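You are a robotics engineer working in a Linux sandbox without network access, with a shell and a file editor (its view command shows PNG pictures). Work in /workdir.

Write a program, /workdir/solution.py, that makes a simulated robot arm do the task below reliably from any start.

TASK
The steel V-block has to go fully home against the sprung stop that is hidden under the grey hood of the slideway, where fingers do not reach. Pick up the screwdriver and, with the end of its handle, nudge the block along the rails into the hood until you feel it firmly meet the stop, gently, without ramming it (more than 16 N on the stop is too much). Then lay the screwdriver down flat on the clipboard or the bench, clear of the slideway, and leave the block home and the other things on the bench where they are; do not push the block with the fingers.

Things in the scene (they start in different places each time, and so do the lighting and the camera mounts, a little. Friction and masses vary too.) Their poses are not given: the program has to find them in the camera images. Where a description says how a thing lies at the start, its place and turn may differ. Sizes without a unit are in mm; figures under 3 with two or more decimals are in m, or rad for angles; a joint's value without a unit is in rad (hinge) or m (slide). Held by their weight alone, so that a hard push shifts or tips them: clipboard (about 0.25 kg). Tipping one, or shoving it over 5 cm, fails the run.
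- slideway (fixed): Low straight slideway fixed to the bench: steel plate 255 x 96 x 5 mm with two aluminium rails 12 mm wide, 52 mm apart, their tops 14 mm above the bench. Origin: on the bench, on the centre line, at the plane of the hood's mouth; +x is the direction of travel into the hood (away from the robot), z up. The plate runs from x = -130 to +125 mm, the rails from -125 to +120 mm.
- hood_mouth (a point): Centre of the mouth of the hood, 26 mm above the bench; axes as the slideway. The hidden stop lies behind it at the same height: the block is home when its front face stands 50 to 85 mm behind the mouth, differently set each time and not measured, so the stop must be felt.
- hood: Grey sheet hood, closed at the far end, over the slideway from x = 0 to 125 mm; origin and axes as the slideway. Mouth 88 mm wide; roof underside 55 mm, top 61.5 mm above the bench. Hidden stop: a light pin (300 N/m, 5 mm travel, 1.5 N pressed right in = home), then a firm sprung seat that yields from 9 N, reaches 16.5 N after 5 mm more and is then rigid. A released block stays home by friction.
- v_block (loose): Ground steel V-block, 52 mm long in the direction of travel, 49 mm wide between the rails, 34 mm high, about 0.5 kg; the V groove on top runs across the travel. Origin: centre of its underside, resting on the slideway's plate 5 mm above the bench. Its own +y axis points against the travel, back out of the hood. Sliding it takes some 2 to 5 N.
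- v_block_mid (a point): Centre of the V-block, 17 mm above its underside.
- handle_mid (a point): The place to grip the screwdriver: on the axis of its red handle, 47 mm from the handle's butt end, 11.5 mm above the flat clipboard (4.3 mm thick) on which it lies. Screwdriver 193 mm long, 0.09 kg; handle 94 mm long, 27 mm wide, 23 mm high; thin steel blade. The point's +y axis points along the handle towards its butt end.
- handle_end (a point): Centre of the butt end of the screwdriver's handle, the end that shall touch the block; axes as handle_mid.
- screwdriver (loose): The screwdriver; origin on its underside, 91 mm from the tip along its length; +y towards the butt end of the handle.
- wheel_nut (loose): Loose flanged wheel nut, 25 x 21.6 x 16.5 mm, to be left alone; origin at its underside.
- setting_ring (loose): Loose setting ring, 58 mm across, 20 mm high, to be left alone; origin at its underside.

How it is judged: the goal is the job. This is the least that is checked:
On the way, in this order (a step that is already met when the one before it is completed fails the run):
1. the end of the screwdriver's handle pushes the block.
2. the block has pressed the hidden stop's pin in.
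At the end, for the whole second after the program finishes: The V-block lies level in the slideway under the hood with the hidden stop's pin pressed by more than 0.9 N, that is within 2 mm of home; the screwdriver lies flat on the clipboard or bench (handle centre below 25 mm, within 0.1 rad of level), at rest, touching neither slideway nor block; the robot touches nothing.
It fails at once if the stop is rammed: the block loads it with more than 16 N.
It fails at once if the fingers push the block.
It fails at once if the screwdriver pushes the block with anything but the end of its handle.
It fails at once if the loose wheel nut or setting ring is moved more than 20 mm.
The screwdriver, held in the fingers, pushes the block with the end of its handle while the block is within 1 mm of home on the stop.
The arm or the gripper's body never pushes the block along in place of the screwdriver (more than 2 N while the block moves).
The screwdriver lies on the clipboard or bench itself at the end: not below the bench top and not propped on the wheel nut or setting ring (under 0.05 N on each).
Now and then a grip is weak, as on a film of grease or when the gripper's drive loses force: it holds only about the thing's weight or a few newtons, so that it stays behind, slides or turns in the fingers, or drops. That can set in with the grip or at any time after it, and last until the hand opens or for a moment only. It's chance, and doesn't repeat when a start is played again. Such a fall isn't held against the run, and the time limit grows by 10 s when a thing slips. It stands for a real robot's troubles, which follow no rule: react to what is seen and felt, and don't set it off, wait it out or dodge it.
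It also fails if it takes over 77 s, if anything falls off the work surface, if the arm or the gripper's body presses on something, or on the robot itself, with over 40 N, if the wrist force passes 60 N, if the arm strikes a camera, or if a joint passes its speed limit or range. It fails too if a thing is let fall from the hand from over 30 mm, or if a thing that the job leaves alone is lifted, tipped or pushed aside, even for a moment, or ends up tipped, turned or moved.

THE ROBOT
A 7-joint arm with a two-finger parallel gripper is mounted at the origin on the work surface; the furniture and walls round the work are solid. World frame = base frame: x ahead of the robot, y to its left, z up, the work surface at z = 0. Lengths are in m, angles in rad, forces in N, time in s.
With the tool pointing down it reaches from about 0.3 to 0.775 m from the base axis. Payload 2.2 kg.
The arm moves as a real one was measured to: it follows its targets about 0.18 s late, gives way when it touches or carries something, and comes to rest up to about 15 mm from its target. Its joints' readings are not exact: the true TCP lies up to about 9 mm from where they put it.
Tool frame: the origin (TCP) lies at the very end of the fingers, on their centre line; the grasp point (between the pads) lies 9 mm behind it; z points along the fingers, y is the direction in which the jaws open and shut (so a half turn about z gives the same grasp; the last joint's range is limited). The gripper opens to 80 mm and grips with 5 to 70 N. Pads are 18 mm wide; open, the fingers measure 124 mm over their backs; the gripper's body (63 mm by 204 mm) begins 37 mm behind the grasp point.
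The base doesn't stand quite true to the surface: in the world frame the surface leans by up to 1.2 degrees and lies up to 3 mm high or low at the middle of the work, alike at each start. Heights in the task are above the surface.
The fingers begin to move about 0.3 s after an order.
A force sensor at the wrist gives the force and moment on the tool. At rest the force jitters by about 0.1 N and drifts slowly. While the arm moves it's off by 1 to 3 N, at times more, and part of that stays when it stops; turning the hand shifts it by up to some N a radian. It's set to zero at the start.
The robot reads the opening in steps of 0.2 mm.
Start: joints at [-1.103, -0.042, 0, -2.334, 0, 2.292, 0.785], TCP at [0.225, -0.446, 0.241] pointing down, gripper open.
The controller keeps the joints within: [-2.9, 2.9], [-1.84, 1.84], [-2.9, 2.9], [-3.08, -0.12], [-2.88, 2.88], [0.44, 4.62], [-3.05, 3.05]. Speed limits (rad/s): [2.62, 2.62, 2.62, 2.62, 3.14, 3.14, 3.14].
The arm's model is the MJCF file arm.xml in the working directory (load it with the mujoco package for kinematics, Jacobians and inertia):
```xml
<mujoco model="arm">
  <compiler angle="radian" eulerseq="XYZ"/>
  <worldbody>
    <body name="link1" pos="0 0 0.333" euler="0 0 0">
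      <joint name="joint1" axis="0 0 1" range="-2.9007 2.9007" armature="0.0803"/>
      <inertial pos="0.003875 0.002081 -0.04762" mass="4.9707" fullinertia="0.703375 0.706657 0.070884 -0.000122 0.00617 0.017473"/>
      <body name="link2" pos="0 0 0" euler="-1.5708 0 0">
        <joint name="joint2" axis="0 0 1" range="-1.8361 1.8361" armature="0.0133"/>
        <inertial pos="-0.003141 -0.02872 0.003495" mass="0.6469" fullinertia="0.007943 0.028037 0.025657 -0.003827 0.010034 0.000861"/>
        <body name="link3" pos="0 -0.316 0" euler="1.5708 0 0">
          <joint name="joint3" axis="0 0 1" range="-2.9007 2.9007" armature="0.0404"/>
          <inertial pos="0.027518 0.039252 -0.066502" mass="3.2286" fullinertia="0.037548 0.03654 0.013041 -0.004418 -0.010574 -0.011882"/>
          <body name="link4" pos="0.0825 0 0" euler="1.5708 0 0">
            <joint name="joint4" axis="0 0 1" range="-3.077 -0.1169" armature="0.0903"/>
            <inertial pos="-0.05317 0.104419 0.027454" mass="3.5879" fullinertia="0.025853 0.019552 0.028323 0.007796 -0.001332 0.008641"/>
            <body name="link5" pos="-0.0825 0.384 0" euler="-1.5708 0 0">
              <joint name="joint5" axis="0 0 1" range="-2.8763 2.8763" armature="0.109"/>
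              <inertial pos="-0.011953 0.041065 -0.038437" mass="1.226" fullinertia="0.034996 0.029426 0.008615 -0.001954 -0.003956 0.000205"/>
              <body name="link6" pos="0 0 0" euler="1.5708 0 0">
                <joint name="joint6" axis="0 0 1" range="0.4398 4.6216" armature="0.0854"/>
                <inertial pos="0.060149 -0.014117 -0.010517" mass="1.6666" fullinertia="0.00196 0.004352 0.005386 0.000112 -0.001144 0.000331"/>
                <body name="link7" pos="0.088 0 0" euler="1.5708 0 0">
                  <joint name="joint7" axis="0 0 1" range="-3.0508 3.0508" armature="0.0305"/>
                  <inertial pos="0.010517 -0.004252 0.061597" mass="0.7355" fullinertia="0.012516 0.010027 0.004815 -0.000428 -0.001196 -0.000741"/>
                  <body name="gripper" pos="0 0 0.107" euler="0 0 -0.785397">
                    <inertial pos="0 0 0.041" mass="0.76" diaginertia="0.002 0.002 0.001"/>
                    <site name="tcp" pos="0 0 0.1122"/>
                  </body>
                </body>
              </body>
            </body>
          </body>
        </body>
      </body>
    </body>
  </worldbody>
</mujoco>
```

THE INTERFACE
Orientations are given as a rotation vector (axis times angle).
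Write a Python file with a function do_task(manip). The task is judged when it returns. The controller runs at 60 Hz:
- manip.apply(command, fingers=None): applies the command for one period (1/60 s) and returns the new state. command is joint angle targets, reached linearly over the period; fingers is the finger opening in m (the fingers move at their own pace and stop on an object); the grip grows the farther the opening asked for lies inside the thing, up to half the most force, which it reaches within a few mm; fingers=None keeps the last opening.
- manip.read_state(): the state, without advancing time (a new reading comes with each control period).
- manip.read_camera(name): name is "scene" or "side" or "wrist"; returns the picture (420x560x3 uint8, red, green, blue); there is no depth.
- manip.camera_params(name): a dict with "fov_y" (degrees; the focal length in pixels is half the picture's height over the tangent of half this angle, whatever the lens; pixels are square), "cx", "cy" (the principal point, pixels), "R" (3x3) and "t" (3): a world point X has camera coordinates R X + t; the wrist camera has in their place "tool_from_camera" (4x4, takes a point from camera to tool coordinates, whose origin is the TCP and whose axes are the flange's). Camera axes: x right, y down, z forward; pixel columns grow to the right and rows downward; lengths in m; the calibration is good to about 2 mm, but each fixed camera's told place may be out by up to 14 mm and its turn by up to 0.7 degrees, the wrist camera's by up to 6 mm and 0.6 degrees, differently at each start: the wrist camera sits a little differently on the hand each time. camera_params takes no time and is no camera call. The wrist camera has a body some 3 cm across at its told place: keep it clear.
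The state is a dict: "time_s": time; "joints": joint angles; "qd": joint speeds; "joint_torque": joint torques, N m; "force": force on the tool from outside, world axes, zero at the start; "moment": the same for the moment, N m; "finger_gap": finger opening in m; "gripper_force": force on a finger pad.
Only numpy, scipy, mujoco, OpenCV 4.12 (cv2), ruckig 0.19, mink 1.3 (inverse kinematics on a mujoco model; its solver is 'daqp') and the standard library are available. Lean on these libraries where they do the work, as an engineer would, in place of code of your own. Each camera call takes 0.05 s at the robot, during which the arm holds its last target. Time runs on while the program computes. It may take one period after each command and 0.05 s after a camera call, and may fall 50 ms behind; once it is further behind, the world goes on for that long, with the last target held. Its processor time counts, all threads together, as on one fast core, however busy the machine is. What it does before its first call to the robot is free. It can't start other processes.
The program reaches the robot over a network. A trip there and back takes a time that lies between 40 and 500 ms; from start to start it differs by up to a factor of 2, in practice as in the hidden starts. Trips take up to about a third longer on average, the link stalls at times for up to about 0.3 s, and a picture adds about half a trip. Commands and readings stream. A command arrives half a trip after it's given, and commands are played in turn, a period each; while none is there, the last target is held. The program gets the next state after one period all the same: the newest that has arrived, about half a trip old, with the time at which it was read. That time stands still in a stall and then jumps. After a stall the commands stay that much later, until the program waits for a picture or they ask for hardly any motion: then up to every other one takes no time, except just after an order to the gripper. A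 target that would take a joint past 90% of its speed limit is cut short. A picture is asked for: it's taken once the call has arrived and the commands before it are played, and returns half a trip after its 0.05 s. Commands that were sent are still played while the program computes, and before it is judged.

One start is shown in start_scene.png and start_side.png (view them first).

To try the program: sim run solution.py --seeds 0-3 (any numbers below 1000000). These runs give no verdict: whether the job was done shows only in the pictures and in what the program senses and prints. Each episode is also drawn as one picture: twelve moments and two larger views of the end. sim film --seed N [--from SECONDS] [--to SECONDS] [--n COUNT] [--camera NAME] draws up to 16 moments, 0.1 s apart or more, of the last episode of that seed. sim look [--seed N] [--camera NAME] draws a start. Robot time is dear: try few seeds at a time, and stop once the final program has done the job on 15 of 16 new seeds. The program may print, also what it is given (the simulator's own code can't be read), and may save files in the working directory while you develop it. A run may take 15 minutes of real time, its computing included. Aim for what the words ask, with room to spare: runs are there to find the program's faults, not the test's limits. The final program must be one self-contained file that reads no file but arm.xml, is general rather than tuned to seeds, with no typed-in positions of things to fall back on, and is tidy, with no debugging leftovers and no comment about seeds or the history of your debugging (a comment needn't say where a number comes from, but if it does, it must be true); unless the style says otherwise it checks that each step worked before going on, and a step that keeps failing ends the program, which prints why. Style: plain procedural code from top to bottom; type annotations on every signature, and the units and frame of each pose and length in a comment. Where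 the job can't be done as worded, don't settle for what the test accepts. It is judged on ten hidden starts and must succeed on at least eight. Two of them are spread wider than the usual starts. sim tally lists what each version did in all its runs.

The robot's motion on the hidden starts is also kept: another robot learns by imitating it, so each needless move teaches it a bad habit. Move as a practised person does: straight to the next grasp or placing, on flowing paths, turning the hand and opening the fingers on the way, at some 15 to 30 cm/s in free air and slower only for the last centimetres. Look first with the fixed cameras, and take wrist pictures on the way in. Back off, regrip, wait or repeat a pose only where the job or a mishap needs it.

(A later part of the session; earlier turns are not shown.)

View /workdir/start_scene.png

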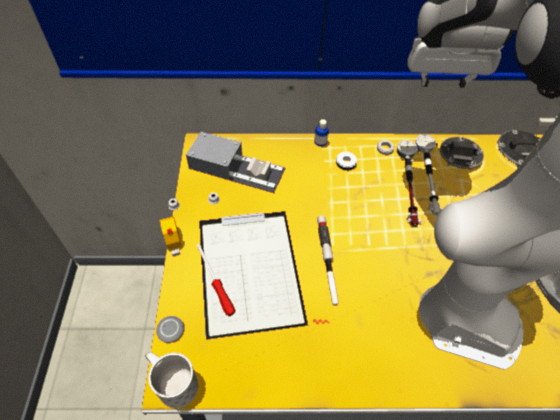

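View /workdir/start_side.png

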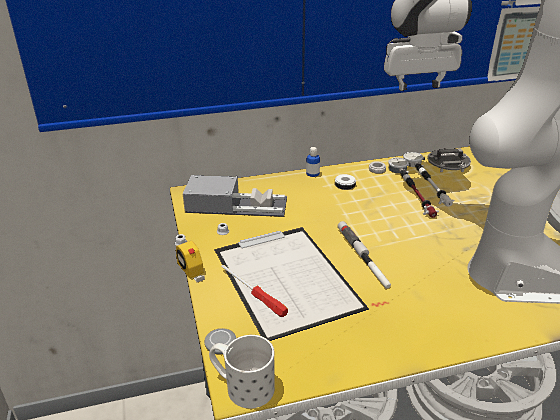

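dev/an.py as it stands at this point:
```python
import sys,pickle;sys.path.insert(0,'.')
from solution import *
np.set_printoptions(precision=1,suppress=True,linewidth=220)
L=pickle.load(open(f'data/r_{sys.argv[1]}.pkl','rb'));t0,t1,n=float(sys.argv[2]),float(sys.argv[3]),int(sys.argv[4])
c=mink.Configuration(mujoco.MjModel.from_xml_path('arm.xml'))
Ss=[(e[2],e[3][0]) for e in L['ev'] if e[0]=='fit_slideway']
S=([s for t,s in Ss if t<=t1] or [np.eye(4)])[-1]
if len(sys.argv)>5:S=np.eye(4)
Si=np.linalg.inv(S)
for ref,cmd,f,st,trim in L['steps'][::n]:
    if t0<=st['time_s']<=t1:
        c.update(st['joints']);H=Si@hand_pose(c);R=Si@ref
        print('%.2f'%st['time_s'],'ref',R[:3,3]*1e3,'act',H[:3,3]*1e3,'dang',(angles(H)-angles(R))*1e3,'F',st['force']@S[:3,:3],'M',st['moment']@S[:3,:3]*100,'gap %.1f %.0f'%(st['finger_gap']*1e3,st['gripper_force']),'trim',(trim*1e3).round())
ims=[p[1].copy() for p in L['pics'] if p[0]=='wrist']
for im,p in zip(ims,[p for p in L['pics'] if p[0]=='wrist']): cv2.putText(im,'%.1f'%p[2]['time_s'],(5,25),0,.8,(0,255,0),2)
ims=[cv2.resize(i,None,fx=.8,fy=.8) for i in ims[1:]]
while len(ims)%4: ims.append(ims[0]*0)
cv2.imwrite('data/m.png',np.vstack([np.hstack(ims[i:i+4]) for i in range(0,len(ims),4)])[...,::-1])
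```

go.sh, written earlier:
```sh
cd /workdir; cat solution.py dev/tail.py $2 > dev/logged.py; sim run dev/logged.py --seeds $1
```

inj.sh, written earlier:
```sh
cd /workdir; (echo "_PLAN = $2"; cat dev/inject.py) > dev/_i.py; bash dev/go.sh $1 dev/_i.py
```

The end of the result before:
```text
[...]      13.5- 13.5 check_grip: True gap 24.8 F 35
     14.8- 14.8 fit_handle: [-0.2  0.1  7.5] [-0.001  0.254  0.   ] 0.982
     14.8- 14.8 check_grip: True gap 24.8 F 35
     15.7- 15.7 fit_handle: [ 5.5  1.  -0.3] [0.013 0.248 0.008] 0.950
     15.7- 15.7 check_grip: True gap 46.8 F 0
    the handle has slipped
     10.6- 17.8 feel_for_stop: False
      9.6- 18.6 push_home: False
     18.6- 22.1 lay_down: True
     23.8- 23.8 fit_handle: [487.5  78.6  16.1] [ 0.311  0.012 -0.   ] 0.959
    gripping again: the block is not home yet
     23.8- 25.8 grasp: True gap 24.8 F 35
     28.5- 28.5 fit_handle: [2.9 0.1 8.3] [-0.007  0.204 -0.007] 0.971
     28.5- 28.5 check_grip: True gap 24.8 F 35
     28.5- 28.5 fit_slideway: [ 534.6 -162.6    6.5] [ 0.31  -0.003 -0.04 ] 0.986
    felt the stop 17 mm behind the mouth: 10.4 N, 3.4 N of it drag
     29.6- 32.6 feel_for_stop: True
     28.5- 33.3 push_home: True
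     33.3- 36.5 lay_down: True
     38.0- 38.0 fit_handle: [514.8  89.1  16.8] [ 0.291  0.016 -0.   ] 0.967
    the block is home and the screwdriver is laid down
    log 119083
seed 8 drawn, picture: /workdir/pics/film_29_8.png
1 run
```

```bash
cd /workdir; python dev/an.py 367164 6.2 7.6 4 w | cut -c1-140; python dev/an.py 367164 26 29 8 | cut -c1-140;  python dev/an.py 367164 14.7 17.4 5 | cut -c1-140
```

View /workdir/data/m.png

```text
6.22 ref [485.7 150.4   8.5] act [486.8 150.6   9.1] dang [29.7  0.5 -9.3] F [-1.1 -0.4  0.1] M [-25.6  35.7  -3.4] gap 47.0 0 trim [-7.  2.
6.28 ref [485.7 150.4   8.5] act [486.9 150.5   8.9] dang [29.3  0.6 -9.3] F [-0.9 -0.5  0.4] M [-24.1  35.7  -4. ] gap 40.8 0 trim [-8.  2.
6.36 ref [485.7 150.4   8.5] act [487.  150.4   8.8] dang [29.1  0.8 -9.3] F [-0.9 -0.2 -0.1] M [-24.4  35.2  -3.7] gap 33.3 0 trim [-8.  2.
6.42 ref [485.7 150.4   8.5] act [486.9 150.4   8.7] dang [29.1  1.  -9.2] F [-2.2  0.8  1.2] M [ 3.9 56.8  2.9] gap 27.5 1 trim [-9.  2.  6
6.49 ref [485.7 150.4   8.5] act [486.9 150.4   8.7] dang [29.1  1.  -9.2] F [-2.5  0.3  2.2] M [ 0.8 61.8  6.3] gap 24.8 35 trim [-10.   2.
6.55 ref [485.7 150.4   8.5] act [486.9 150.4   8.7] dang [29.1  1.  -9.2] F [-2.6 -0.1  2.5] M [-3.  58.4  5.9] gap 24.8 35 trim [-10.   2.
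6.61 ref [485.7 150.4   9.1] act [486.9 150.4   8.7] dang [29.1  1.  -9.2] F [-2.5  0.1  2.5] M [-1.4 59.   7.3] gap 24.8 35 trim [-11.   2.
6.67 ref [486.  150.4  11.8] act [486.9 150.3   8.6] dang [28.5  1.2 -9. ] F [-0.7 -0.5 -0.3] M [-26.2  29.6  -5.2] gap 25.4 8 trim [-11.   
6.75 ref [486.6 150.5  17. ] act [486.8 150.3   8.4] dang [26.6  1.4 -8.5] F [-0.7 -0.2 -0.3] M [-25.9  32.8  -4.4] gap 25.8 3 trim [-12.   
6.80 ref [487.4 150.6  24.9] act [486.8 150.3   8.4] dang [23.3  1.5 -7.7] F [-0.8 -0.5  0.1] M [-27.8  34.7  -3.2] gap 25.8 3 trim [-11.   
6.88 ref [488.2 150.6  35.4] act [487.3 150.3   9.3] dang [ 5.1  0.2 -4.2] F [-1.4 -1.  -1.1] M [-25.7  46.6  -1.8] gap 25.8 3 trim [-9.  1.
6.95 ref [488.9 150.5  48.5] act [488.7 150.6  12.4] dang [-15.4  -2.2  -0. ] F [-1.4  0.1 -0.5] M [-25.1  46.2  -2.5] gap 25.8 3 trim [-7. 
7.03 ref [489.3 149.9  64.3] act [490.7 151.1  19.3] dang [-31.3  -4.2   4.4] F [-2.3  0.3  0. ] M [-9.4 48.5 -1.7] gap 23.7 3 trim [-5.  0.
7.08 ref [489.5 148.   81.7] act [492.4 151.7  26.6] dang [-32.6  -6.4   5.3] F [-3.   0.9  1.8] M [-0.1 52.   1. ] gap 15.0 3 trim [-3.  0.
7.16 ref [489.6 147.1  86.2] act [495.2 152.7  42.8] dang [-29.2  -9.8   5.4] F [-0.3 -1.  -0.6] M [-23.6  36.4  -2.9] gap 2.9 0 trim [-2.  
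7.21 ref [489.7 147.2  87.7] act [496.6 152.8  54.3] dang [-25.6 -10.8   5. ] F [ 0.3 -0.4 -2.2] M [-24.6  37.6  -3.8] gap 1.0 0 trim [-1.  
7.28 ref [489.9 147.2  91.6] act [498.2 151.7  73.3] dang [-22.9 -10.9   5. ] F [-0.  -0.6  1.9] M [-19.9  25.5  -4. ] gap 0.4 0 trim [-1. -
7.35 ref [490.3 147.3  98.2] act [498.1 150.   85.5] dang [-22.7  -7.9   6.8] F [-0.7 -0.3  3.4] M [-23.2  26.1  -4.3] gap 0.4 0 trim [-0. -
7.42 ref [490.5 147.3 107.2] act [496.6 148.8  90.3] dang [-21.5  -5.1   7.3] F [-0.7  0.1  1.2] M [-26.   33.6  -5.1] gap 0.4 0 trim [-0. -
7.48 ref [490.5 147.3 117.2] act [495.  148.2  92.8] dang [-18.4  -3.9   5.7] F [-0.4 -1.5 -0.9] M [-27.6  36.8  -3.7] gap 0.4 0 trim [ 0. -
7.56 ref [490.3 147.3 126.5] act [493.7 148.   96.7] dang [-12.3  -3.2   3.3] F [-1.7 -1.8 -1.9] M [-27.8  39.4  -3. ] gap 2.7 0 trim [ 0. -
26.01 ref [-167.3   12.6  103.1] act [-163.7   17.4  103.1] dang [30.8  2.9 -4.4] F [-1.4 -1.1  0.2] M [ 9.4 43.7 -4. ] gap 54.1 0 trim [ 1.
26.43 ref [-167.2   12.5  103. ] act [-166.    15.5  102. ] dang [-2.2  2.1  2.5] F [-0.5  0.4 -0.5] M [18.1 35.4 -1.1] gap 54.1 0 trim [ 2.
26.55 ref [-165.7   11.3   99.1] act [-165.8   15.7  102. ] dang [-28.1   0.6   5.5] F [-0.7  0.2 -0. ] M [16.6 38.1 -1.9] gap 54.1 0 trim [
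26.70 ref [-160.7    8.1   87. ] act [-166.2   16.1  100.9] dang [-84.3  -0.    6.8] F [-0.7  0.8  0.8] M [18.6 38.9  0.6] gap 54.1 0 trim [
26.82 ref [-151.4    4.7   65.9] act [-165.6   14.6   95.4] dang [-137.1    8.    -1.1] F [-0.3  0.7  1.3] M [19.  39.5 -2.4] gap 54.1 0 tri
26.96 ref [-143.5    3.4   44.9] act [-160.8    9.9   79.8] dang [-106.1   17.2   -7.9] F [ 0.4  0.6 -0.8] M [ 9.8 39.8 -3.6] gap 54.1 0 tri
27.10 ref [-140.3    3.2   32.7] act [-152.2    7.2   57.5] dang [-32.8  11.3  -4.4] F [-0.5  1.5 -0.6] M [ 5.7 38.1 -2.1] gap 54.1 0 trim [
27.23 ref [-138.5    3.1   25.7] act [-145.4    7.8   40.3] dang [16.2  3.5 -4.9] F [-1.1 -1.2 -0.5] M [ 8.2 40.3 -0.4] gap 54.1 0 trim [ 0.
27.36 ref [-136.4    3.    17.9] act [-141.9    8.3   31.3] dang [33.4  1.  -5.1] F [-1.5 -0.7 -0.2] M [ 8.5 40.9 -1.1] gap 54.1 0 trim [ 1.
27.49 ref [-135.     3.    11.7] act [-139.1    7.6   24.2] dang [37.2  1.7 -6. ] F [-1.2  0.1 -0.3] M [ 6.5 41.  -1.6] gap 54.1 0 trim [ 0.
27.62 ref [-134.8    3.    11.1] act [-136.6    6.8   17. ] dang [37.   2.2 -7. ] F [-0.3  0.1 -0.4] M [ 9.  40.8 -1.9] gap 54.1 0 trim [-1.
27.77 ref [-134.8    3.    11.1] act [-135.5    4.9   12.2] dang [34.   1.9 -8. ] F [-0.4 -0.3 -0. ] M [10.5 42.  -1.4] gap 54.1 0 trim [-2.
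27.90 ref [-134.8    3.    11.1] act [-135.3    4.1   11.6] dang [28.8  2.  -7.2] F [-2.4  1.6  1.9] M [48.4 60.2 12.4] gap 54.1 1 trim [-4.
28.02 ref [-134.8    3.    11.1] act [-135.3    4.2   11.7] dang [22.5  2.  -5.6] F [-1.5  1.7  2.1] M [51.5 50.  12.3] gap 53.2 1 trim [-5.
28.17 ref [-134.8    3.    11.1] act [-135.1    3.9   11.7] dang [13.8  2.  -3.7] F [-1.1  0.7  0.8] M [19.7 47.8  3.4] gap 40.8 0 trim [-6.
28.30 ref [-134.8    3.    11.1] act [-134.7    2.9   11.7] dang [ 7.2  1.3 -3.2] F [-0.6 -0.5  0.9] M [-3.8 48.4 -4.1] gap 27.5 1 trim [-7.
28.43 ref [-134.8    3.    11.1] act [-134.5    2.2   11.7] dang [ 3.2  0.8 -2.9] F [-1.5  1.2  1.3] M [27.6 54.9  4.3] gap 24.8 35 trim [-8
28.56 ref [-134.7    2.8   14.3] act [-134.6    2.2   11.7] dang [-5.  -0.5 -1.7] F [-1.7  1.2  1.6] M [28.7 54.7  4. ] gap 24.8 35 trim [-9
28.69 ref [-134.3    2.1   27.3] act [-134.5    2.1   11.8] dang [-30.9  -6.9   1.6] F [-1.5  1.2 -0.1] M [28.4 57.8  2.8] gap 24.8 35 trim 
28.81 ref [-135.3    1.    49.2] act [-133.4    1.5   14.8] dang [-72.  -20.9   9. ] F [-0.7  0.3 -2. ] M [ 9.9 50.9 -2.5] gap 24.8 35 trim 
28.97 ref [-137.8    0.3   69.8] act [-130.1   -0.5   32. ] dang [-74.2 -29.6  15.1] F [-0.9  0.9 -2.5] M [ 5.2 45.2 -2.6] gap 24.8 35 trim 
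14.83 ref [-126.2   -0.2   22.2] act [-136.3    3.    41.2] dang [-27.5   4.3  17.1] F [-0.8 -0.2 -1.5] M [ 4.1 40.1 -1.9] gap 24.8 35 trim 
14.91 ref [-123.5   -0.1   20.5] act [-135.4    3.    37. ] dang [-26.7   5.2  16.7] F [-1.1  0.3 -1.5] M [ 5.3 42.2 -1.7] gap 24.8 35 trim 
14.99 ref [-121.2   -0.1   20.5] act [-134.6    2.2   34.6] dang [-25.3   5.4  15.2] F [-1.3 -0.1 -0.4] M [ 3.9 43.2 -3.1] gap 24.8 35 trim 
15.08 ref [-118.7   -0.1   20.5] act [-133.1    1.4   31.9] dang [-20.2   4.4  10.5] F [-1.  -0.3  0.3] M [ 2.7 41.3 -2.1] gap 24.8 35 trim 
15.18 ref [-116.2   -0.1   20.5] act [-130.9    1.4   27.4] dang [-14.1   3.6   6. ] F [-0.9  0.2 -1.2] M [ 2.6 43.9 -2.2] gap 24.8 35 trim 
15.25 ref [-113.7   -0.1   20.5] act [-128.6    1.8   23.6] dang [-9.3  3.3  3.6] F [-0.7  0.4 -1.6] M [ 5.8 43.8 -2.9] gap 25.6 2 trim [ -4
15.34 ref [-111.2   -0.1   20.5] act [-125.5    2.1   21.3] dang [-4.3  2.6  1.6] F [-1.1 -0.4 -0.2] M [ 8.  42.3 -2.3] gap 26.6 0 trim [ -5
15.42 ref [-108.7   -0.1   20.5] act [-122.5    1.8   21.1] dang [-0.7  0.4 -0.8] F [-0.6  0.4 -0. ] M [ 4.2 37.4 -2.3] gap 26.8 0 trim [ -6
15.49 ref [-106.2   -0.1   20.5] act [-119.5    1.2   21.3] dang [ 2.4 -1.5 -2.8] F [-1.1 -0.4 -0.5] M [ 4.9 37.6 -2.3] gap 26.8 0 trim [ -7
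15.59 ref [-103.7   -0.1   20.5] act [-116.2    0.7   21.4] dang [ 5.7 -1.  -3. ] F [-0.9  0.2 -0.4] M [ 8.7 41.4 -2. ] gap 26.8 0 trim [ -8
15.68 ref [-101.2   -0.1   20.5] act [-113.7    0.3   21.4] dang [ 7.9 -0.6 -3. ] F [-0.5 -0.1 -0.1] M [ 6.7 40.3 -1.9] gap 26.8 0 trim [ -8
15.75 ref [-98.7  -0.1  20.5] act [-111.5   -0.2   21.4] dang [ 9.6 -0.6 -3.2] F [-1.  -0.3 -0. ] M [11.6 41.6 -0.7] gap 26.8 0 trim [ -8.  
15.83 ref [-96.2  -0.1  20.5] act [-109.    -0.5   21.4] dang [11.2 -0.6 -3.3] F [-1.3 -0.5 -0.2] M [ 7.1 39.7 -1.5] gap 26.8 0 trim [ -8.  
15.92 ref [-93.7  -0.1  20.5] act [-106.6   -0.9   21.4] dang [11.9 -0.6 -3.3] F [-1.1  0.1 -0.3] M [ 7.3 40.5 -2.4] gap 26.8 0 trim [ -8.  
16.01 ref [-91.2  -0.1  20.5] act [-103.8   -1.2   21.4] dang [11.9 -0.5 -3. ] F [-1.2 -0.2  0.2] M [ 7.7 40.1 -2.6] gap 26.8 0 trim [ -7.  
16.08 ref [-88.7  -0.1  20.5] act [-101.6   -1.4   21.3] dang [11.5 -0.4 -2.7] F [-1.1  0.2  0.4] M [ 7.  39.1 -2.9] gap 26.8 0 trim [ -7.  
16.17 ref [-86.2  -0.1  20.5] act [-99.1  -1.5  21.1] dang [10.5 -0.3 -2.3] F [-1.6 -0.2 -0.1] M [ 5.8 40.3 -1.3] gap 26.8 0 trim [ -6.   4.
16.24 ref [-83.7  -0.1  20.5] act [-96.8  -1.5  21. ] dang [ 9.4 -0.2 -1.8] F [-1.3 -0.4  0.1] M [ 6.5 40.2 -2.6] gap 26.8 0 trim [-5.  4.  
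16.33 ref [-81.2  -0.1  20.5] act [-94.   -1.4  20.8] dang [ 7.7 -0.2 -1.3] F [-1.1 -0.3 -0.8] M [ 6.9 40.2 -2.9] gap 26.8 0 trim [-5.  4.  
16.42 ref [-78.7  -0.1  20.5] act [-91.5  -1.3  20.7] dang [ 5.9 -0.1 -0.7] F [-0.3  0.  -0.4] M [ 5.  39.2 -3.3] gap 26.8 0 trim [-4.  4.  
16.94 ref [-81.7  -0.2  20.6] act [-77.1  -0.   19.9] dang [-2.4  0.1  1.1] F [-0.8 -0.2  0.3] M [ 4.6 36.9 -2.7] gap 26.8 0 trim [-6.  3.  
17.02 ref [-88.   -0.2  21.1] act [-76.7  -0.1  19.6] dang [-3.   0.2  1.1] F [-0.8 -0.2 -0.2] M [ 6.4 31.8 -0.3] gap 26.8 0 trim [-7.  1.  
17.05 ref [-95.   -0.2  27.1] act [-76.8  -0.3  19.6] dang [-3.3  0.4  1. ] F [-0.9 -0.2 -0.1] M [ 7.2 33.2 -1.4] gap 26.8 0 trim [-7.  0.  
17.05 ref [-96.4  -0.3  38.6] act [-76.8  -0.3  19.6] dang [-3.4  0.4  1.1] F [-0.9 -0.2 -0.1] M [ 7.2 33.2 -1.4] gap 26.8 0 trim [-7. -0.  
17.27 ref [-96.8  -0.2  50.1] act [-86.6  -3.7  18.3] dang [-8.8  0.5 -1.1] F [-0.8  0.6 -0.3] M [ 6.3 31.4 -3.8] gap 26.8 0 trim [-5. -1.  
17.37 ref [-96.4  -0.6  60. ] act [-92.3  -4.9  18.6] dang [-9.5  0.6 -2.4] F [-1.7  0.3 -2. ] M [ 3.6 41.7 -4.1] gap 26.8 0 trim [-3. -1.
```

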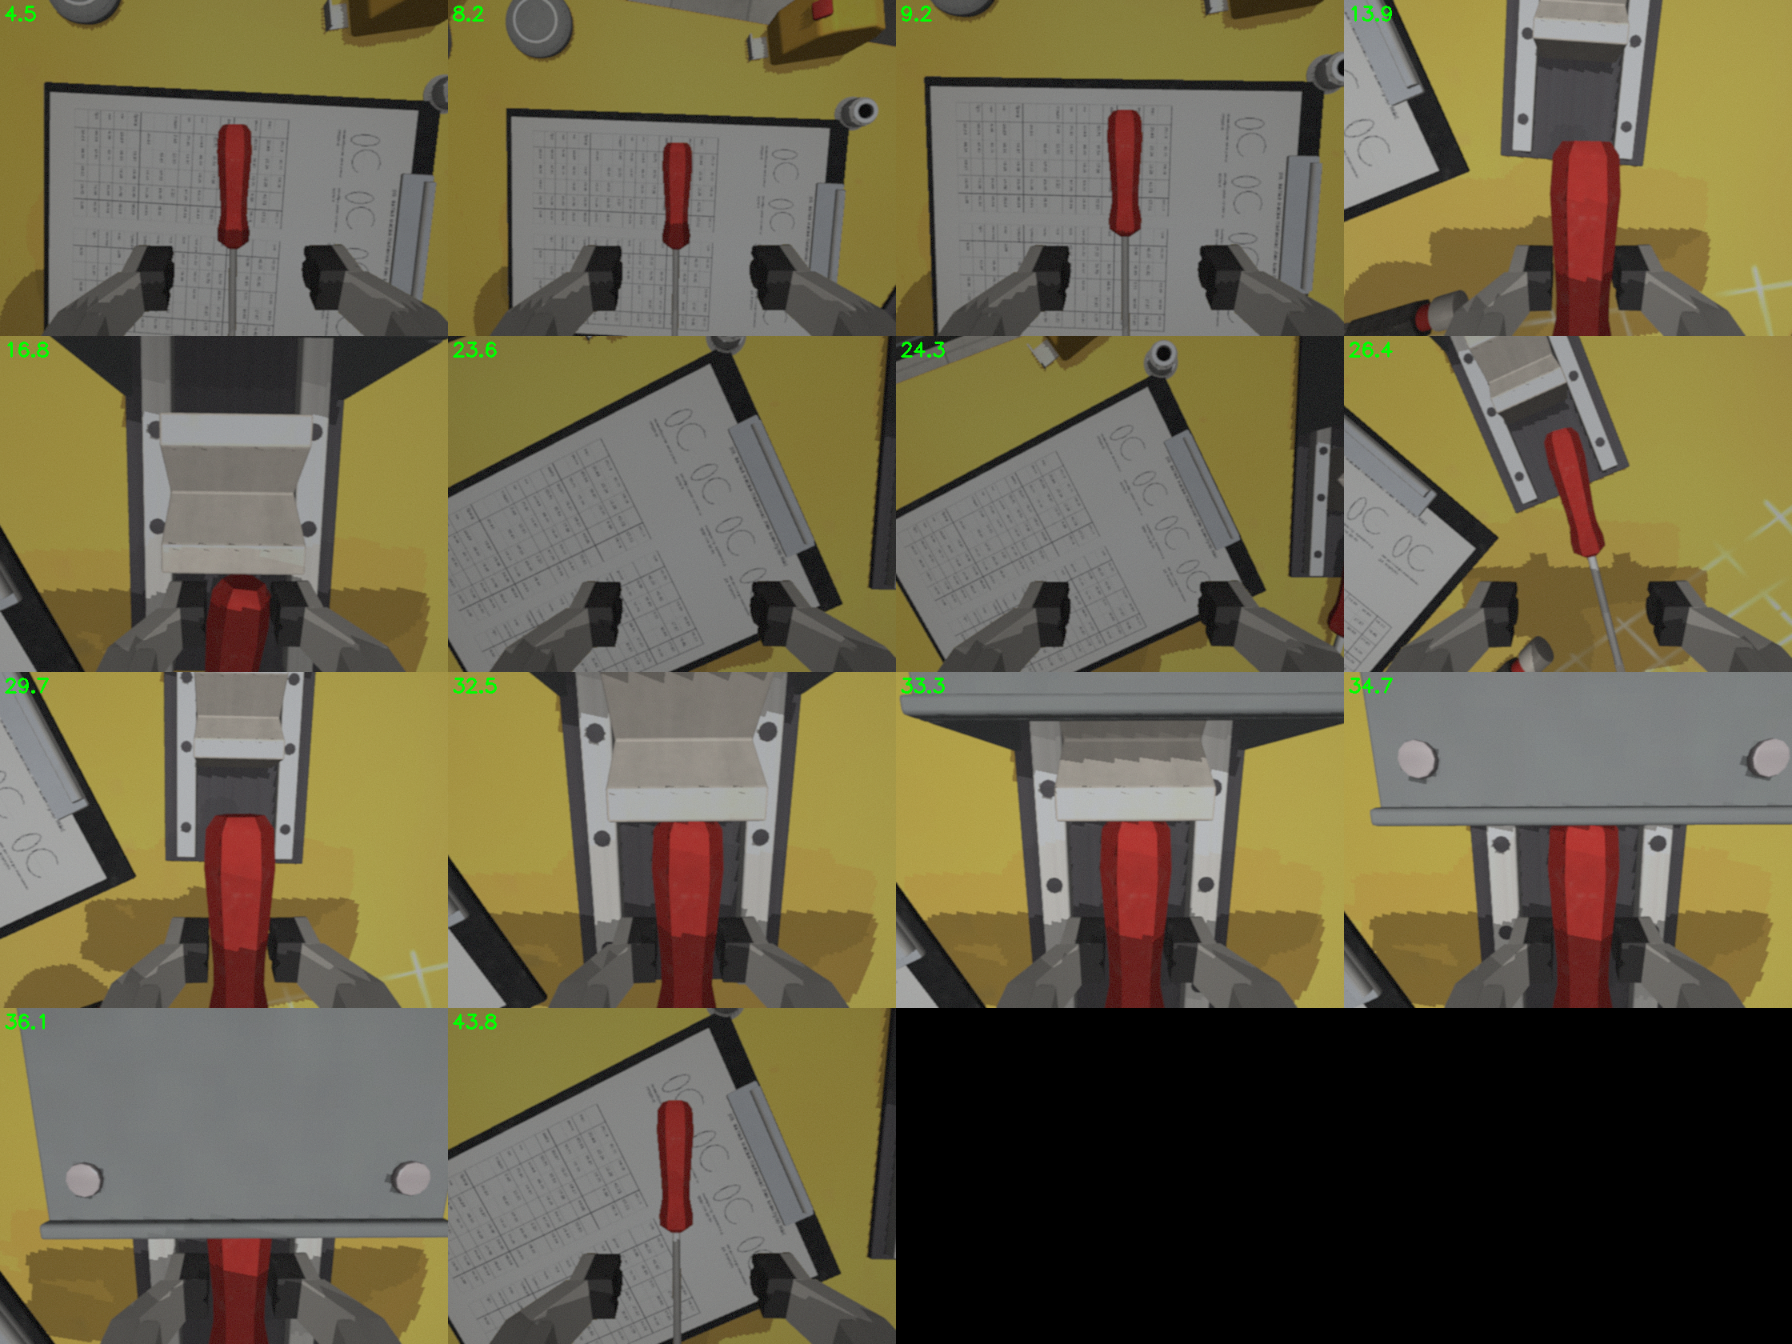

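```bash
cd /workdir && cat solution.py
```

```bash
cd /workdir && cat dev/go.sh dev/logged.py dev/an.py dev/inj.sh; sim tally
```

```text
"""Push the V-block home with the butt of the screwdriver's handle, then lay the screwdriver down.

Lengths are in m, angles in rad, forces in N, times in s. Poses are 4x4 matrices. Frames:
  world     the robot's base frame, as the joint readings give it.
  hand      origin at the TCP; x towards the wrist camera, y along the jaws' travel, z up the fingers.
  handle    origin at the middle of the handle; x towards the butt, z up.
  slideway  origin on the bench under the hood's mouth; x into the hood, z up.
"""
from collections import deque
from collections.abc import Callable
from dataclasses import dataclass
from typing import Any

import cv2
import mink
import mujoco
import numpy as np
import ruckig
from scipy.interpolate import BSpline
from scipy.ndimage import map_coordinates
from scipy.optimize import least_squares
from scipy.spatial.transform import Rotation

# The arm's response, estimated from logged moves.
PERIOD = 1 / 60                                                 # s
LAG = 0.15                                                      # s
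SMOOTHING = 0.05                                                # s, time constant of the reference's filter
JOINT_STIFFNESS = np.diag([30.0, 35, 60, 25, 32, 32, 12])       # N m/rad
TCP_STIFFNESS = 330.0                                           # N/m
JOINT_FRICTION = np.array([0.8, 1.0, 0.7, 1.1, 1.0, 0.45, 0.48])  # N m
TRIM_GAIN = 2.0                                                 # 1/s
TOOL_IN_HAND = np.diag([1.0, -1, -1, 1])                        # the tool frame in the hand frame

# The handle's outline, m, handle frame: stations along x, and the half-width
# across the corners of its hexagonal section at each.
HANDLE_X = np.array([47, 42, 35, 27, 17, 7, -3, -14, -23, -33, -40, -47]) * 1e-3
HANDLE_R = np.array([8.0, 12.3, 12.9, 13.3, 12.9, 11.9, 11.0, 10.3, 10.3, 12.1, 12.4, 6.3]) * 1e-3
HEXAGON = np.array([[0, np.cos(turn), np.sin(turn)] for turn in np.arange(6) * np.pi / 3])
HANDLE_CORNERS = HANDLE_X[:, None, None] * [1, 0, 0] + HANDLE_R[:, None, None] * HEXAGON
BUTT = np.array([0.047, 0, 0])      # m, handle frame
LYING_HEIGHT = 0.016                # m, of the handle's axis above the bench when on the clipboard

# The part of the bench that is searched: corner and size, m, world x and y.
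SEARCH_CORNER = np.array([0.15, -0.50])
SEARCH_SIZE = np.array([0.75, 1.00])

TRAVEL_SPEED = 0.27                 # m/s
NEAR_SPEED = 0.10                   # m/s
PUSH_SPEED = 0.03                   # m/s, while the block cannot yet have reached the stop
TURN_LEVER = 0.15                   # m of path that one rad of a joint's turning counts for
CARRY_HEIGHT = 0.14                 # m, world z of the TCP: the blade passes over the bench's clutter
OPENING = 0.054                     # m, between the fingers
EMPTY_GAP = 0.012                   # m; a smaller gap means that the handle is gone

# The hand leans back over the blade, to keep its body and fingers clear of the hood.
GRASP_POINT = np.array([-0.003, 0, -0.0066])    # m, the TCP in the handle frame
GRASP_LEAN = 0.26                   # rad
PUSH_HEIGHT = 0.0205                # m, slideway z of the TCP: the fingertips pass over the rails
PUSH_PITCH = 0.05                   # rad, blade up, to pass over the setting ring
EARLIEST_PIN = -0.007               # m, slideway x of the butt where the pin may first be touched
TCP_LIMIT = -0.006                  # m, slideway x; beyond it the fingers would meet the hood
FINGER_MARGIN = 0.014               # m that the TCP's reference stays behind where the block was last known to be
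OUT_OF_REACH = 0.007                # m, slideway x beyond which the fingers cannot reach the block
STOP_LOAD = 7.0                     # N on the stop, beyond the block's sliding drag
ATTEMPTS = 4


class StepFailed(Exception):
    """A step cannot be completed; the message says why."""


@dataclass
class View:
    """A picture and the pinhole camera that took it."""
    image: np.ndarray               # RGB, float32
    lens: np.ndarray                # 3x3 camera matrix, pixels
    pose: np.ndarray                # the camera in the frame that things are to be found in, m


@dataclass
class Rig:
    """The robot and what is remembered between its control periods."""
    manip: Any
    state: dict
    planned: mink.Configuration     # the arm at its reference
    measured: mink.Configuration    # the arm at its last reading
    spare: mink.Configuration       # the arm for working out paths
    course: deque                   # rad, the smoothed reference of the latest periods, newest last
    velocity: np.ndarray            # rad/s, of the smoothed reference
    rubbing: np.ndarray             # direction in which each joint last moved, -1 to 1
    trim: np.ndarray                # rad, integral correction of the joint targets
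    camera: np.ndarray              # pose of the wrist camera, m, hand frame
    speed: float = 0.0              # m/s along the path
    trip: float = 0.15              # s, network round trip


@dataclass
class Scene:
    """What is known about the things on the bench."""
    handle: np.ndarray              # pose of the lying screwdriver, m, world frame
    slideway: np.ndarray            # pose, m, world frame
    rest: np.ndarray                # where to lay the handle's middle, m, world frame
    bottle: np.ndarray | None       # m, world-axes offset of the bottle from the hood's mouth
    held: np.ndarray | None = None  # pose of the gripped handle, m, hand frame
    rear: float | None = None       # m, slideway x that the block's rear face is known to have reached
    drag: float = 4.0               # N that it takes to slide the block
    home: bool = False


# ---------------------------------------------------------------- geometry

def frame(position: Any, yaw: float = 0.0, pitch: float = 0.0, roll: float = 0.0) -> np.ndarray:
    """Pose from a position (m) and angles (rad) in its parent frame; a positive pitch lowers the +x end."""
    pose = np.eye(4)
    pose[:3, :3] = Rotation.from_euler("ZYX", [yaw, pitch, roll]).as_matrix()
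    pose[:3, 3] = position
    return pose


def angles(pose: np.ndarray) -> np.ndarray:
    """Yaw, pitch and roll (rad) of a pose in its parent frame."""
    return Rotation.from_matrix(pose[:3, :3]).as_euler("ZYX")


def transform(pose: np.ndarray, points: Any) -> np.ndarray:
    """Points (..., 3), m, taken from a pose's own frame into its parent frame."""
    return np.asarray(points) @ pose[:3, :3].T + pose[:3, 3]


def at_height(pose: np.ndarray, height: float) -> np.ndarray:
    """A world pose moved straight up or down to a world z, m."""
    return frame([0, 0, height - pose[2, 3]]) @ pose


# ---------------------------------------------------------------- pictures

def lens_matrix(params: dict, rows: int) -> np.ndarray:
    """Camera matrix, pixels, for a picture with that many rows."""
    focal = rows / 2 / np.tan(np.radians(params["fov_y"]) / 2)
    return np.array([[focal, 0, params["cx"]], [0, focal, params["cy"]], [0, 0, 1]])


def project(view: View, points: np.ndarray) -> np.ndarray:
    """Pixels (..., 2) of points (..., 3), m, in the view's frame."""
    rays = (points - view.pose[:3, 3]) @ view.pose[:3, :3] @ view.lens.T
    return rays[..., :2] / np.maximum(rays[..., 2:], 1e-3)


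def sample(channel: np.ndarray, pixels: np.ndarray) -> np.ndarray:
    """Interpolated values of a one-channel picture at pixels (..., 2); NaN outside it."""
    return map_coordinates(channel, [pixels[..., 1], pixels[..., 0]], order=1, cval=np.nan)


def plan_view(view: View, corner: np.ndarray, size: np.ndarray, cell: float) -> np.ndarray:
    """The picture laid on a level plane: [row, column] shows corner + cell * (column, row, 0), m, world frame."""
    plane = np.array([[cell, 0, 0], [0, cell, 0], corner - view.pose[:3, 3]]).T
    return cv2.warpPerspective(view.image, view.lens @ view.pose[:3, :3].T @ plane,
                               tuple(round(side / cell) for side in size),
                               flags=cv2.INTER_LINEAR | cv2.WARP_INVERSE_MAP)


def redness(image: np.ndarray) -> np.ndarray:
    """About 0.5 on the handle, in light or shade; under 0.2 on the bench, paper and metal."""
    return (image[..., 0] - np.maximum(image[..., 1], image[..., 2])) / (image[..., 0] + image[..., 1] + 20)


def yellowness(image: np.ndarray) -> np.ndarray:
    """1 on the yellow bench, in light or shade; 0 on grey, white, red and black things."""
    return np.clip(((image[..., 1] - image[..., 2]) / (image[..., 0] + 20) - 0.15) / 0.15, 0, 1)


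def log_brightness(image: np.ndarray) -> np.ndarray:
    """Brightness on a scale where an edge has the same step in light and shade."""
    return np.log((image[..., 0] + image[..., 1]) / 2 + 10)


def blobs(mask: np.ndarray, cell: float, least_area: float) -> list[np.ndarray]:
    """Offsets (n, 2), m, from the plan's corner, of the cells of each blob over least_area (m^2); largest first."""
    _, labels, stats, _ = cv2.connectedComponentsWithStats(mask.astype(np.uint8))
    areas = stats[1:, cv2.CC_STAT_AREA] * cell ** 2
    return [np.argwhere(labels == index + 1)[:, ::-1] * cell
            for index in np.argsort(-areas) if areas[index] > least_area]


# ---------------------------------------------------------------- finding things roughly

def blade_contrast(view: View, middle: np.ndarray, yaw: float) -> float:
    """How clearly a thin line runs on from a handle whose middle is at a world point (m) towards a world yaw."""
    strip = np.array([[[x, y, 0] for x in np.arange(0.06, 0.13, 0.004)] for y in (-0.008, 0, 0.008)])  # m
    pixels = project(view, np.array([transform(frame(middle, yaw + turn), strip)
                                     for turn in np.arange(-0.15, 0.15, 0.015)]))
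    colours = np.nan_to_num(np.stack([sample(view.image[..., channel], pixels) for channel in range(3)], -1))
    ridge = ((colours[:, 1] - colours[:, 0]) * (colours[:, 1] - colours[:, 2])).sum(-1)
    return float(np.sqrt(np.maximum(np.median(ridge, axis=1).max(), 0)))


def spot_handle(view: View) -> tuple[np.ndarray, float] | None:
    """Rough pose of the lying handle (m, world frame) and how sure it is which end is the butt; None if unseen."""
    cell = 0.002  # m
    corner = np.append(SEARCH_CORNER, LYING_HEIGHT)
    for cells in blobs(redness(plan_view(view, corner, SEARCH_SIZE, cell)) > 0.24, cell, 0.001):
        variances, axes = np.linalg.eigh(np.cov(cells.T))
        width, length = np.sqrt(12 * variances)
        if not (0.015 < width < 0.045 and 0.05 < length < 0.13 and length > 1.8 * width):
            continue
        middle = corner + np.append(cells.mean(0), 0)
        yaw = np.arctan2(axes[1, 1], axes[0, 1])
        along = (cells - cells.mean(0)) @ axes[:, 1]
        fatter = np.log(np.sum(abs(along - 0.02) < 0.012) / np.sum(abs(along + 0.02) < 0.012))
        blade = np.log((blade_contrast(view, middle, yaw + np.pi) + 10) / (blade_contrast(view, middle, yaw) + 10))
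        vote = 4 * np.clip(fatter, -0.2, 0.2) + blade
        return frame(middle, yaw if vote > 0 else yaw + np.pi), abs(vote)
    return None


def slideway_pattern(yaw: float, cell: float, reach: float) -> np.ndarray:
    """Yellowness and brightness weights for a plan that extends by reach (m) round the mouth of a slideway."""
    column, row = np.meshgrid(*[np.arange(-reach, reach + cell / 2, cell)] * 2)
    x = column * np.cos(yaw) + row * np.sin(yaw)  # m, slideway frame
    y = abs(row * np.cos(yaw) - column * np.sin(yaw))
    plate = (x > -0.13) & (x < 0.12) & (y < 0.048)
    margin = (x > -0.15) & (x < -0.01) & (y < 0.066) & ~plate
    rails = (x > -0.125) & (x < -0.01) & (abs(y - 0.032) < 0.006)
    beside = plate & (x < -0.01) & (y > 0.018) & ~rails
    return np.dstack([margin / margin.sum() - plate / plate.sum(),
                      rails / rails.sum() - beside / beside.sum()]).astype(np.float32)


def spot_slideway(view: View) -> np.ndarray:
    """Rough pose of the slideway, m, world frame."""
    cell, reach = 0.005, 0.17  # m
    plan = plan_view(view, np.append(SEARCH_CORNER - reach, 0.012), SEARCH_SIZE + 2 * reach, cell)
    yellow, light = yellowness(plan), log_brightness(plan)
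    features = np.dstack([yellow, 2 * np.clip(light - cv2.blur(light, (5, 5)), -0.3, 0.3) * (1 - yellow)])
    matches = []
    for yaw in np.arange(-0.8, 1.01, 0.08):
        scores = cv2.matchTemplate(features, slideway_pattern(yaw, cell, reach), cv2.TM_CCORR)
        _, score, _, place = cv2.minMaxLoc(scores)
        matches.append((score, place, yaw))
    score, place, yaw = max(matches)
    if score < 0.8:
        raise StepFailed("the slideway is not in the scene camera's picture")
    return frame(np.append(SEARCH_CORNER + cell * np.array(place), 0), yaw)


def spot_rest(view: View, slideway: np.ndarray) -> np.ndarray:
    """Place for the handle's middle (m, world frame): well inside the clipboard, at its end nearer the slideway."""
    cell = 0.004  # m
    plan = plan_view(view, np.append(SEARCH_CORNER, 0.004), SEARCH_SIZE, cell)
    bench = cv2.morphologyEx((yellowness(plan) > 0.5).astype(np.uint8), cv2.MORPH_OPEN, np.ones((3, 3)))
    outline = cv2.convexHull(np.round(blobs(bench, cell, 0)[0] / cell).astype(np.int32))
    covered = cv2.fillConvexPoly(np.zeros_like(bench), outline, 1) & (1 - bench)
    room = cv2.distanceTransform(covered, cv2.DIST_L2, 5) * cell  # m to the nearest bare bench
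    if not 0.08 < room.max() < 0.14:
        raise StepFailed("the clipboard is not in the scene camera's picture")
    places = SEARCH_CORNER + np.argwhere(room > 0.94 * room.max())[:, ::-1] * cell
    nearest = places[np.linalg.norm(places - slideway[:2, 3], axis=1).argmin()]
    return np.append(nearest, LYING_HEIGHT) + 0.025 * slideway[:3, 0]


def spot_bottle(view: View, slideway: np.ndarray) -> np.ndarray | None:
    """Offset (m, world axes) from the hood's mouth to a blue bottle beside the slideway; None if there is none."""
    cell, reach, shoulder_height = 0.002, 0.20, 0.052  # m
    corner = transform(slideway, [-0.12, 0, shoulder_height]) - [reach, reach, 0]
    plan = plan_view(view, corner, np.full(2, 2 * reach), cell)
    for cells in blobs(plan[..., 2] > 1.5 * plan[..., 0] + 20, cell, 0.0003):
        if np.ptp(cells, axis=0).max() < 0.065:
            return corner + np.append(cells.mean(0), 0) - slideway[:3, 3]
    return None


# ---------------------------------------------------------------- measuring with the wrist camera

def edge(start: tuple, end: tuple, bright_side: tuple, count: int) -> np.ndarray:
    """Rows (point, unit direction from dark to bright) along an edge and its mirror image in y; m, own frame."""
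    rows = np.hstack([np.linspace(start, end, count), np.tile(bright_side, (count, 1))])
    return np.vstack([rows, rows * [1, -1, 1, 1, -1, 1]])


def pad_edges(gap: float) -> np.ndarray:
    """Outline of the black finger pads at an opening, as the wrist camera sees it; m, hand frame."""
< truncated lines 282-646 >
...ap"] < EMPTY_GAP


def feels(rig: Rig, force: float) -> Callable[[], bool]:
    """A test of whether something pushes the hand up by that force (N) more than it does now."""
    now = rig.state["force"][2]
    return lambda: rig.state["force"][2] - now > force


# ---------------------------------------------------------------- the job

def survey(rig: Rig) -> Scene:
    """Find everything roughly with the fixed cameras, and calibrate the wrist camera."""
    times = [rig.state["time_s"]]
    views = []
    for take in (lambda: fixed_view(rig, "scene"), lambda: fixed_view(rig, "side"), lambda: hand_view(rig)):
        views.append(take())
        times.append(rig.state["time_s"])
    rig.trip = float(np.clip(np.median(np.diff(times)) - 0.06, 0.05, 0.7))
    scene_view, side_view, wrist_view = views
    rig.camera = calibrate_camera(wrist_view, rig.state["finger_gap"])

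    sightings = [found for found in (spot_handle(scene_view), spot_handle(side_view)) if found is not None]
    if not sightings:
        raise StepFailed("neither fixed camera shows the screwdriver")
    handle = sightings[0][0]
    if sum(sure * pose[:3, 0] @ handle[:3, 0] for pose, sure in sightings) < 0:
        handle = handle @ frame([0, 0, 0], np.pi)
    slideway = spot_slideway(scene_view)
    return Scene(handle, slideway, spot_rest(scene_view, slideway), spot_bottle(scene_view, slideway))


def search_for_handle(rig: Rig) -> np.ndarray:
    """Rough pose (m, world frame) of a screwdriver that has left the hand."""
    for height in (CARRY_HEIGHT, 0.30):  # m, world z of the TCP
        hand = hand_pose(rig.planned)
        glide(rig, [at_height(hand, max(height, hand[2, 3] + 0.01))], TRAVEL_SPEED, fingers=OPENING)
        hold(rig, 1.5, until=lambda: rig.state["finger_gap"] > OPENING - 0.003)
        for name in ("wrist", "scene", "side"):
            found = spot_handle(in_world(rig, hand_view(rig)) if name == "wrist" else fixed_view(rig, name))
            if found is not None:
                return found[0]
    raise StepFailed("the screwdriver left the hand and no camera shows it")


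def measure_handle(rig: Rig, scene: Scene, guess: np.ndarray) -> np.ndarray:
    """Bring the open hand over a lying handle's rough pose and measure its pose; both m, world frame."""
    spread = np.array([0.02, 0.02, 0.015, 0.2, 0.05, 0.02])
    for least_overlap in (0.88, 0.85, 0.75):
        travel(rig, frame(guess[:3, 3], angles(guess)[0]) @ frame([-0.025, 0, 0.092], 0, -GRASP_LEAN), OPENING)
        settle(rig)
        view = in_world(rig, above_palm(hand_view(rig)))
        found = spot_handle(view)
        start = guess if found is None else found[0]
        guesses = [start @ frame([0, 0, rise], yaw, pitch)
                   for rise, pitch in ((0, 0), (0.015, -0.2), (0.015, 0.2)) for yaw in (0, np.pi)]
        pose, overlap = fit_handle(view, hood_mask(view, scene.slideway), guesses, spread)
        whole = not np.isnan(sample(view.image[..., 0], handle_outline(view, pose))).any()
        if whole and overlap > least_overlap and pose[:3, 0] @ guess[:3, 0] > 0.85:
            yaw, pitch, _ = angles(pose)
            return frame(pose[:3, 3], yaw, pitch if abs(pitch) > 0.1 else 0)
        guess = pose if overlap > 0.7 else search_for_handle(rig) if found is None else start
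    raise StepFailed("the wrist camera cannot make out the screwdriver's handle")


def hand_on_slideway(rig: Rig, scene: Scene) -> np.ndarray:
    """Measured pose of the hand, m, slideway frame."""
    return np.linalg.inv(scene.slideway) @ hand_pose(rig.measured)


def close_fingers(rig: Rig) -> None:
    """Close the fingers with full force and wait for them to stop."""
    gaps = {}  # m, by the time of the reading

    def stopped() -> bool:
        gaps[rig.state["time_s"]] = rig.state["finger_gap"]
        latest = list(gaps.values())[-6:]
        return len(latest) == 6 and latest[0] < 0.032 and latest[0] - latest[-1] < 0.0003

    hold(rig, 2.5, 0.0, stopped)


def grasp(rig: Rig, scene: Scene) -> bool:
    """Come down on the measured handle and grip it; whether the fingers hold it."""
    scene.held = np.linalg.inv(frame(GRASP_POINT, 0, -GRASP_LEAN))
    pose = scene.handle @ np.linalg.inv(scene.held)
    landed = feels(rig, 5.0)
    if not (glide(rig, [pose @ frame([0, 0, 0.055]), pose @ frame([0, 0, 0.02])], TRAVEL_SPEED, 0.06, until=landed)
            and glide(rig, [pose], 0.06, until=landed)):
        glide(rig, [at_height(pose, hand_pose(rig.measured)[2, 3])], NEAR_SPEED)
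    close_fingers(rig)
    if not hand_empty(rig) and rig.state["gripper_force"] < 12:
        print("the grip is weak: closing afresh")
        hold(rig, 2.0, OPENING, lambda: rig.state["finger_gap"] > 0.034)
        close_fingers(rig)
    if not EMPTY_GAP < rig.state["finger_gap"] < 0.032:
        return False

    butt = transform(hand_on_slideway(rig, scene) @ scene.held, BUTT)  # m, slideway frame
    if -0.012 < butt[0] < 0.05 and abs(butt[1]) < 0.044:
        out_of_hood = scene.slideway[:3, :3] @ [-0.016 - butt[0], 0, 0.006]  # m, world axes
        glide(rig, [frame(out_of_hood) @ hand_pose(rig.planned)], NEAR_SPEED)
    return True


def check_grip(rig: Rig, scene: Scene, view: View) -> bool:
    """Measure the handle in a wrist view (hand frame); whether it still sits well enough to push with."""
    if hand_empty(rig):
        return False
    hidden = hood_mask(view, np.linalg.inv(hand_on_slideway(rig, scene)))
    guesses = [scene.held @ frame([slide, 0, 0], 0, pitch)
               for slide, pitch in ((0, 0), (-0.015, 0), (-0.03, 0), (0, -0.4), (0, -0.8), (0, 0.4))]
    butt_hidden = sample(hidden.astype(np.float32), project(view, transform(scene.held, [BUTT])))[0] > 0
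    spread = np.array([0.02, 0.002, 0.003, 0.03, 0.02 if butt_hidden else 0.15, 0.02])
    pose, overlap = fit_handle(view, hidden, guesses, spread)
    if overlap < 0.8:
        return False
    scene.held = frame(pose[:3, 3], *angles(pose)[:2])
    tcp = np.linalg.inv(scene.held)[:3, 3]  # m, handle frame
    return -0.015 < tcp[0] < 0.006 and -0.013 < tcp[2] < -0.001 and -0.14 < angles(pose)[1] - GRASP_LEAN < 0.25


def push_pose(scene: Scene, held: np.ndarray, x: float, rise: float = 0.0) -> np.ndarray:
    """Pose of the hand (m, world frame) that puts the butt of a handle held so (m, hand frame) at a slideway x (m).

    The hand is `rise` (m) above pushing height. Beside the bottle it rolls about the handle and rises a little,
    so that its body passes over the cap.
    """
    dodge = 0.0
    if scene.bottle is not None:
        along, aside, _ = scene.bottle @ scene.slideway[:3, :3]  # m, slideway frame
        close = np.clip((0.135 - abs(aside)) / 0.035, 0, 1)
        abreast = np.clip((0.095 - abs(x - 0.06 - along)) / 0.035, 0, 1)
        before_hood = np.clip((0.005 - x) / 0.04, 0.3, 1)
        dodge = np.sign(aside) * min(close, abreast, before_hood)
    hand = frame(-BUTT) @ np.linalg.inv(held)  # m, handle axes at the butt
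    height = PUSH_HEIGHT + rise - (frame([0, 0, 0], 0, PUSH_PITCH) @ hand)[2, 3]
    return scene.slideway @ frame([x, 0, height], 0, PUSH_PITCH + 0.08 * abs(dodge), 0.22 * dodge) @ hand


def carry_to_block(rig: Rig, scene: Scene) -> bool:
    """Carry the screwdriver over the rails and measure grip, slideway and block; whether the grip has held."""
    aim = -0.115 if scene.rear is None else min(scene.rear - 0.025, -0.07)  # m, slideway x of the butt
    for _ in range(3):
        if not travel(rig, push_pose(scene, scene.held, aim, 0.062), until=lambda: hand_empty(rig)):
            return False
        settle(rig)
        view = above_palm(hand_view(rig))
        if not check_grip(rig, scene, view):
            return False
        view = in_world(rig, view)
        light = rail_light(view)
        slideway, share = fit_slideway(view, light, scene.slideway)
        if share > 0.7:
            scene.slideway = slideway
            if scene.rear is None:
                scene.rear = find_block(view, light, slideway)
        if scene.rear is not None:
            return True
        aim -= 0.015
    raise StepFailed("the wrist camera cannot make out the slideway and the block")


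def feel_for_stop(rig: Rig, scene: Scene, held: np.ndarray, x: float) -> bool:
    """Push on from a slideway x (m) of the butt of a handle held so (m, hand frame); whether the stop was felt.

    A handle that slides in the fingers feels just like a sliding block, so it is looked at
    whenever the fingers come near the place where the block was last known to be.
    """
    feeling_speed = 0.004 / (rig.trip + LAG)  # m/s; bounds the travel between feeling the stop and halting
    forces, times = deque(maxlen=5), deque(maxlen=6)
    unloaded, drags, checked = [], [], x
    while True:
        forces.append(-rig.state["force"] @ scene.slideway[:3, :3])  # N on the block, slideway axes
        times.append(rig.state["time_s"])
        if len(unloaded) < 10:
            unloaded.append(forces[-1])
        load = np.mean(forces, axis=0) - np.median(unloaded, axis=0)
        hand = hand_on_slideway(rig, scene)
        butt = transform(hand @ scene.held, BUTT)[0]
        if load[0] > 1.2 and butt < EARLIEST_PIN - 0.003:
            drags.append(load[0])
            scene.drag = min(np.median(drags), 5.5) if len(drags) > 20 else scene.drag
        pressed = (load[0] - scene.drag) / STOP_LOAD
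        if pressed >= 1 and butt > EARLIEST_PIN - 0.005:
            print(f"felt the stop {butt * 1e3:.0f} mm behind the mouth: {load[0]:.1f} N, {scene.drag:.1f} N of it drag")
            return True
        if pressed >= 1 or np.hypot(*load[1:]) > 9 or x - butt > 0.05:
            print("the push is obstructed")
            return False
        gripped = not hand_empty(rig) and hand[0, 3] < TCP_LIMIT
        tcp = transform(np.linalg.inv(scene.slideway), hand_pose(rig.planned)[:3, 3])
        near = tcp[0] > scene.rear - FINGER_MARGIN or butt > OUT_OF_REACH + 0.003
        if gripped and near and scene.rear < OUT_OF_REACH and x > checked + 0.006:
            gripped, checked = check_grip(rig, scene, above_palm(hand_view(rig))), x
            if gripped:
                scene.rear = max(scene.rear, transform(hand_on_slideway(rig, scene) @ scene.held, BUTT)[0] - 0.001)
        if not gripped:
            print("the handle has slipped")
            return False
        speed = np.interp(x, [EARLIEST_PIN - 0.005, EARLIEST_PIN + 0.005], [PUSH_SPEED, feeling_speed])
        link_stalled = len(times) == times.maxlen and times[0] == times[-1]
        x += 0 if link_stalled else speed * np.interp(pressed, [0.3, 1], [1, 0.6]) * PERIOD
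        step(rig, solve_joints(rig, push_pose(scene, held, x), rig.planned.q, 2), give=scene.slideway[:3, 0])


def push_home(rig: Rig, scene: Scene) -> bool:
    """Come down behind the block, push it to the stop and draw back out of the hood; whether the block is home."""
    held = scene.held
    x = min(scene.rear, EARLIEST_PIN) - 0.010  # m, slideway x of the butt
    approach = [push_pose(scene, held, x - back, rise) for back, rise in ((0.010, 0.03), (0.008, 0), (0, 0))]
    landed = feels(rig, 5.0)
    if not glide(rig, approach, NEAR_SPEED, PUSH_SPEED, until=lambda: landed() or hand_empty(rig)):
        print("the way down behind the block is obstructed" if landed() else "the handle has slipped")
        scene.rear -= 0.010
        return False
    home = feel_for_stop(rig, scene, held, x)

    reached = transform(hand_on_slideway(rig, scene) @ held, BUTT)[0]
    x = min(reached - 0.012, -0.016)
    retreat = ((reached, 0), (x, 0), (x - 0.005, 0.004), (x - 0.005, 0.03))  # m: slideway x, rise
    glide(rig, [push_pose(scene, held, *place) for place in retreat], 0.14, 0.14)
    return home


def rest_height(scene: Scene, picked: np.ndarray) -> float:
    """World z (m) of the handle at its resting place, on a bench that slopes from a world point where it lay."""
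    way = scene.slideway[:3, 3] + [0, 0, LYING_HEIGHT] - picked
    share = np.clip((scene.rest - picked)[:2] @ way[:2] / (way[:2] @ way[:2]), 0, 1)
    return float(picked[2] + share * way[2])


def lay_down(rig: Rig, scene: Scene) -> bool:
    """Carry the screwdriver to the clipboard, set it down by feel and let go; False if it fell on the way."""
    scene.handle = frame(scene.rest, angles(scene.slideway)[0])
    x, _, z = np.linalg.inv(scene.held)[:3, 3]  # m, the TCP in the handle frame
    pose = scene.handle @ frame([x, 0, np.clip(z, -0.009, -0.003)], 0, -np.clip(angles(scene.held)[1], -0.25, 0.55))
    height, down = pose[2, 3], np.array([0, 0, -1.0])
    speed = 0.06 if scene.home else 0.03  # m/s; a handle that has slipped may touch down early
    if not travel(rig, at_height(pose, height + 0.025), end_speed=speed, until=lambda: hand_empty(rig)):
        return False
    if glide(rig, [at_height(pose, height + 0.003)], speed, 0.012, until=lambda: rig.state["force"][2] > 6):
        glide(rig, [at_height(pose, height - 0.015)], 0.012, until=feels(rig, 2.5), give=down)
    glide(rig, [at_height(pose, hand_pose(rig.measured)[2, 3])], 0.03, fingers=OPENING, give=down)
    hold(rig, 2.0, OPENING, lambda: rig.state["finger_gap"] > 0.034)
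    return True


def lies_clear(scene: Scene) -> bool:
    """Whether the screwdriver lies flat and well away from the slideway."""
    axis = [[x, 0, 0] for x in np.linspace(-0.146, 0.047, 10)]  # m, handle frame
    points = transform(np.linalg.inv(scene.slideway) @ scene.handle, axis)
    beside = np.maximum(abs(points[:, 0]) - 0.13, abs(points[:, 1]) - 0.048).min()
    return beside > 0.025 and abs(angles(scene.handle)[1]) < 0.1 and scene.handle[2, 3] < scene.rest[2] + 0.009


def run(rig: Rig) -> None:
    """The job, with a fresh grip after each slip."""
    scene = survey(rig)
    rough = scene.handle
    scene.handle = measure_handle(rig, scene, rough)
    picked = scene.handle[:3, 3]  # m, world frame
    camera_error = picked - rough[:3, 3]  # m, world axes
    scene.rest = scene.rest + camera_error
    scene.slideway = frame(camera_error * [1, 1, 0]) @ scene.slideway

    for _ in range(ATTEMPTS):
        laid = False
        if grasp(rig, scene):
            if not scene.home and carry_to_block(rig, scene):
                scene.rest[2] = rest_height(scene, picked)
                scene.home = push_home(rig, scene)
            laid = not hand_empty(rig) and lay_down(rig, scene)
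        scene.handle = measure_handle(rig, scene, scene.handle if laid else search_for_handle(rig))
        if scene.home and lies_clear(scene):
            print("the block is home and the screwdriver is laid down")
            return
        print("gripping again: " + ("the screwdriver lies badly" if scene.home else "the block is not home yet"))
    raise StepFailed(f"not done after {ATTEMPTS} grips")


def do_task(manip: Any) -> None:
    """Entry point."""
    cv2.setNumThreads(1)
    try:
        run(connect(manip))
    except StepFailed as failure:
        print(f"giving up: {failure}")
```

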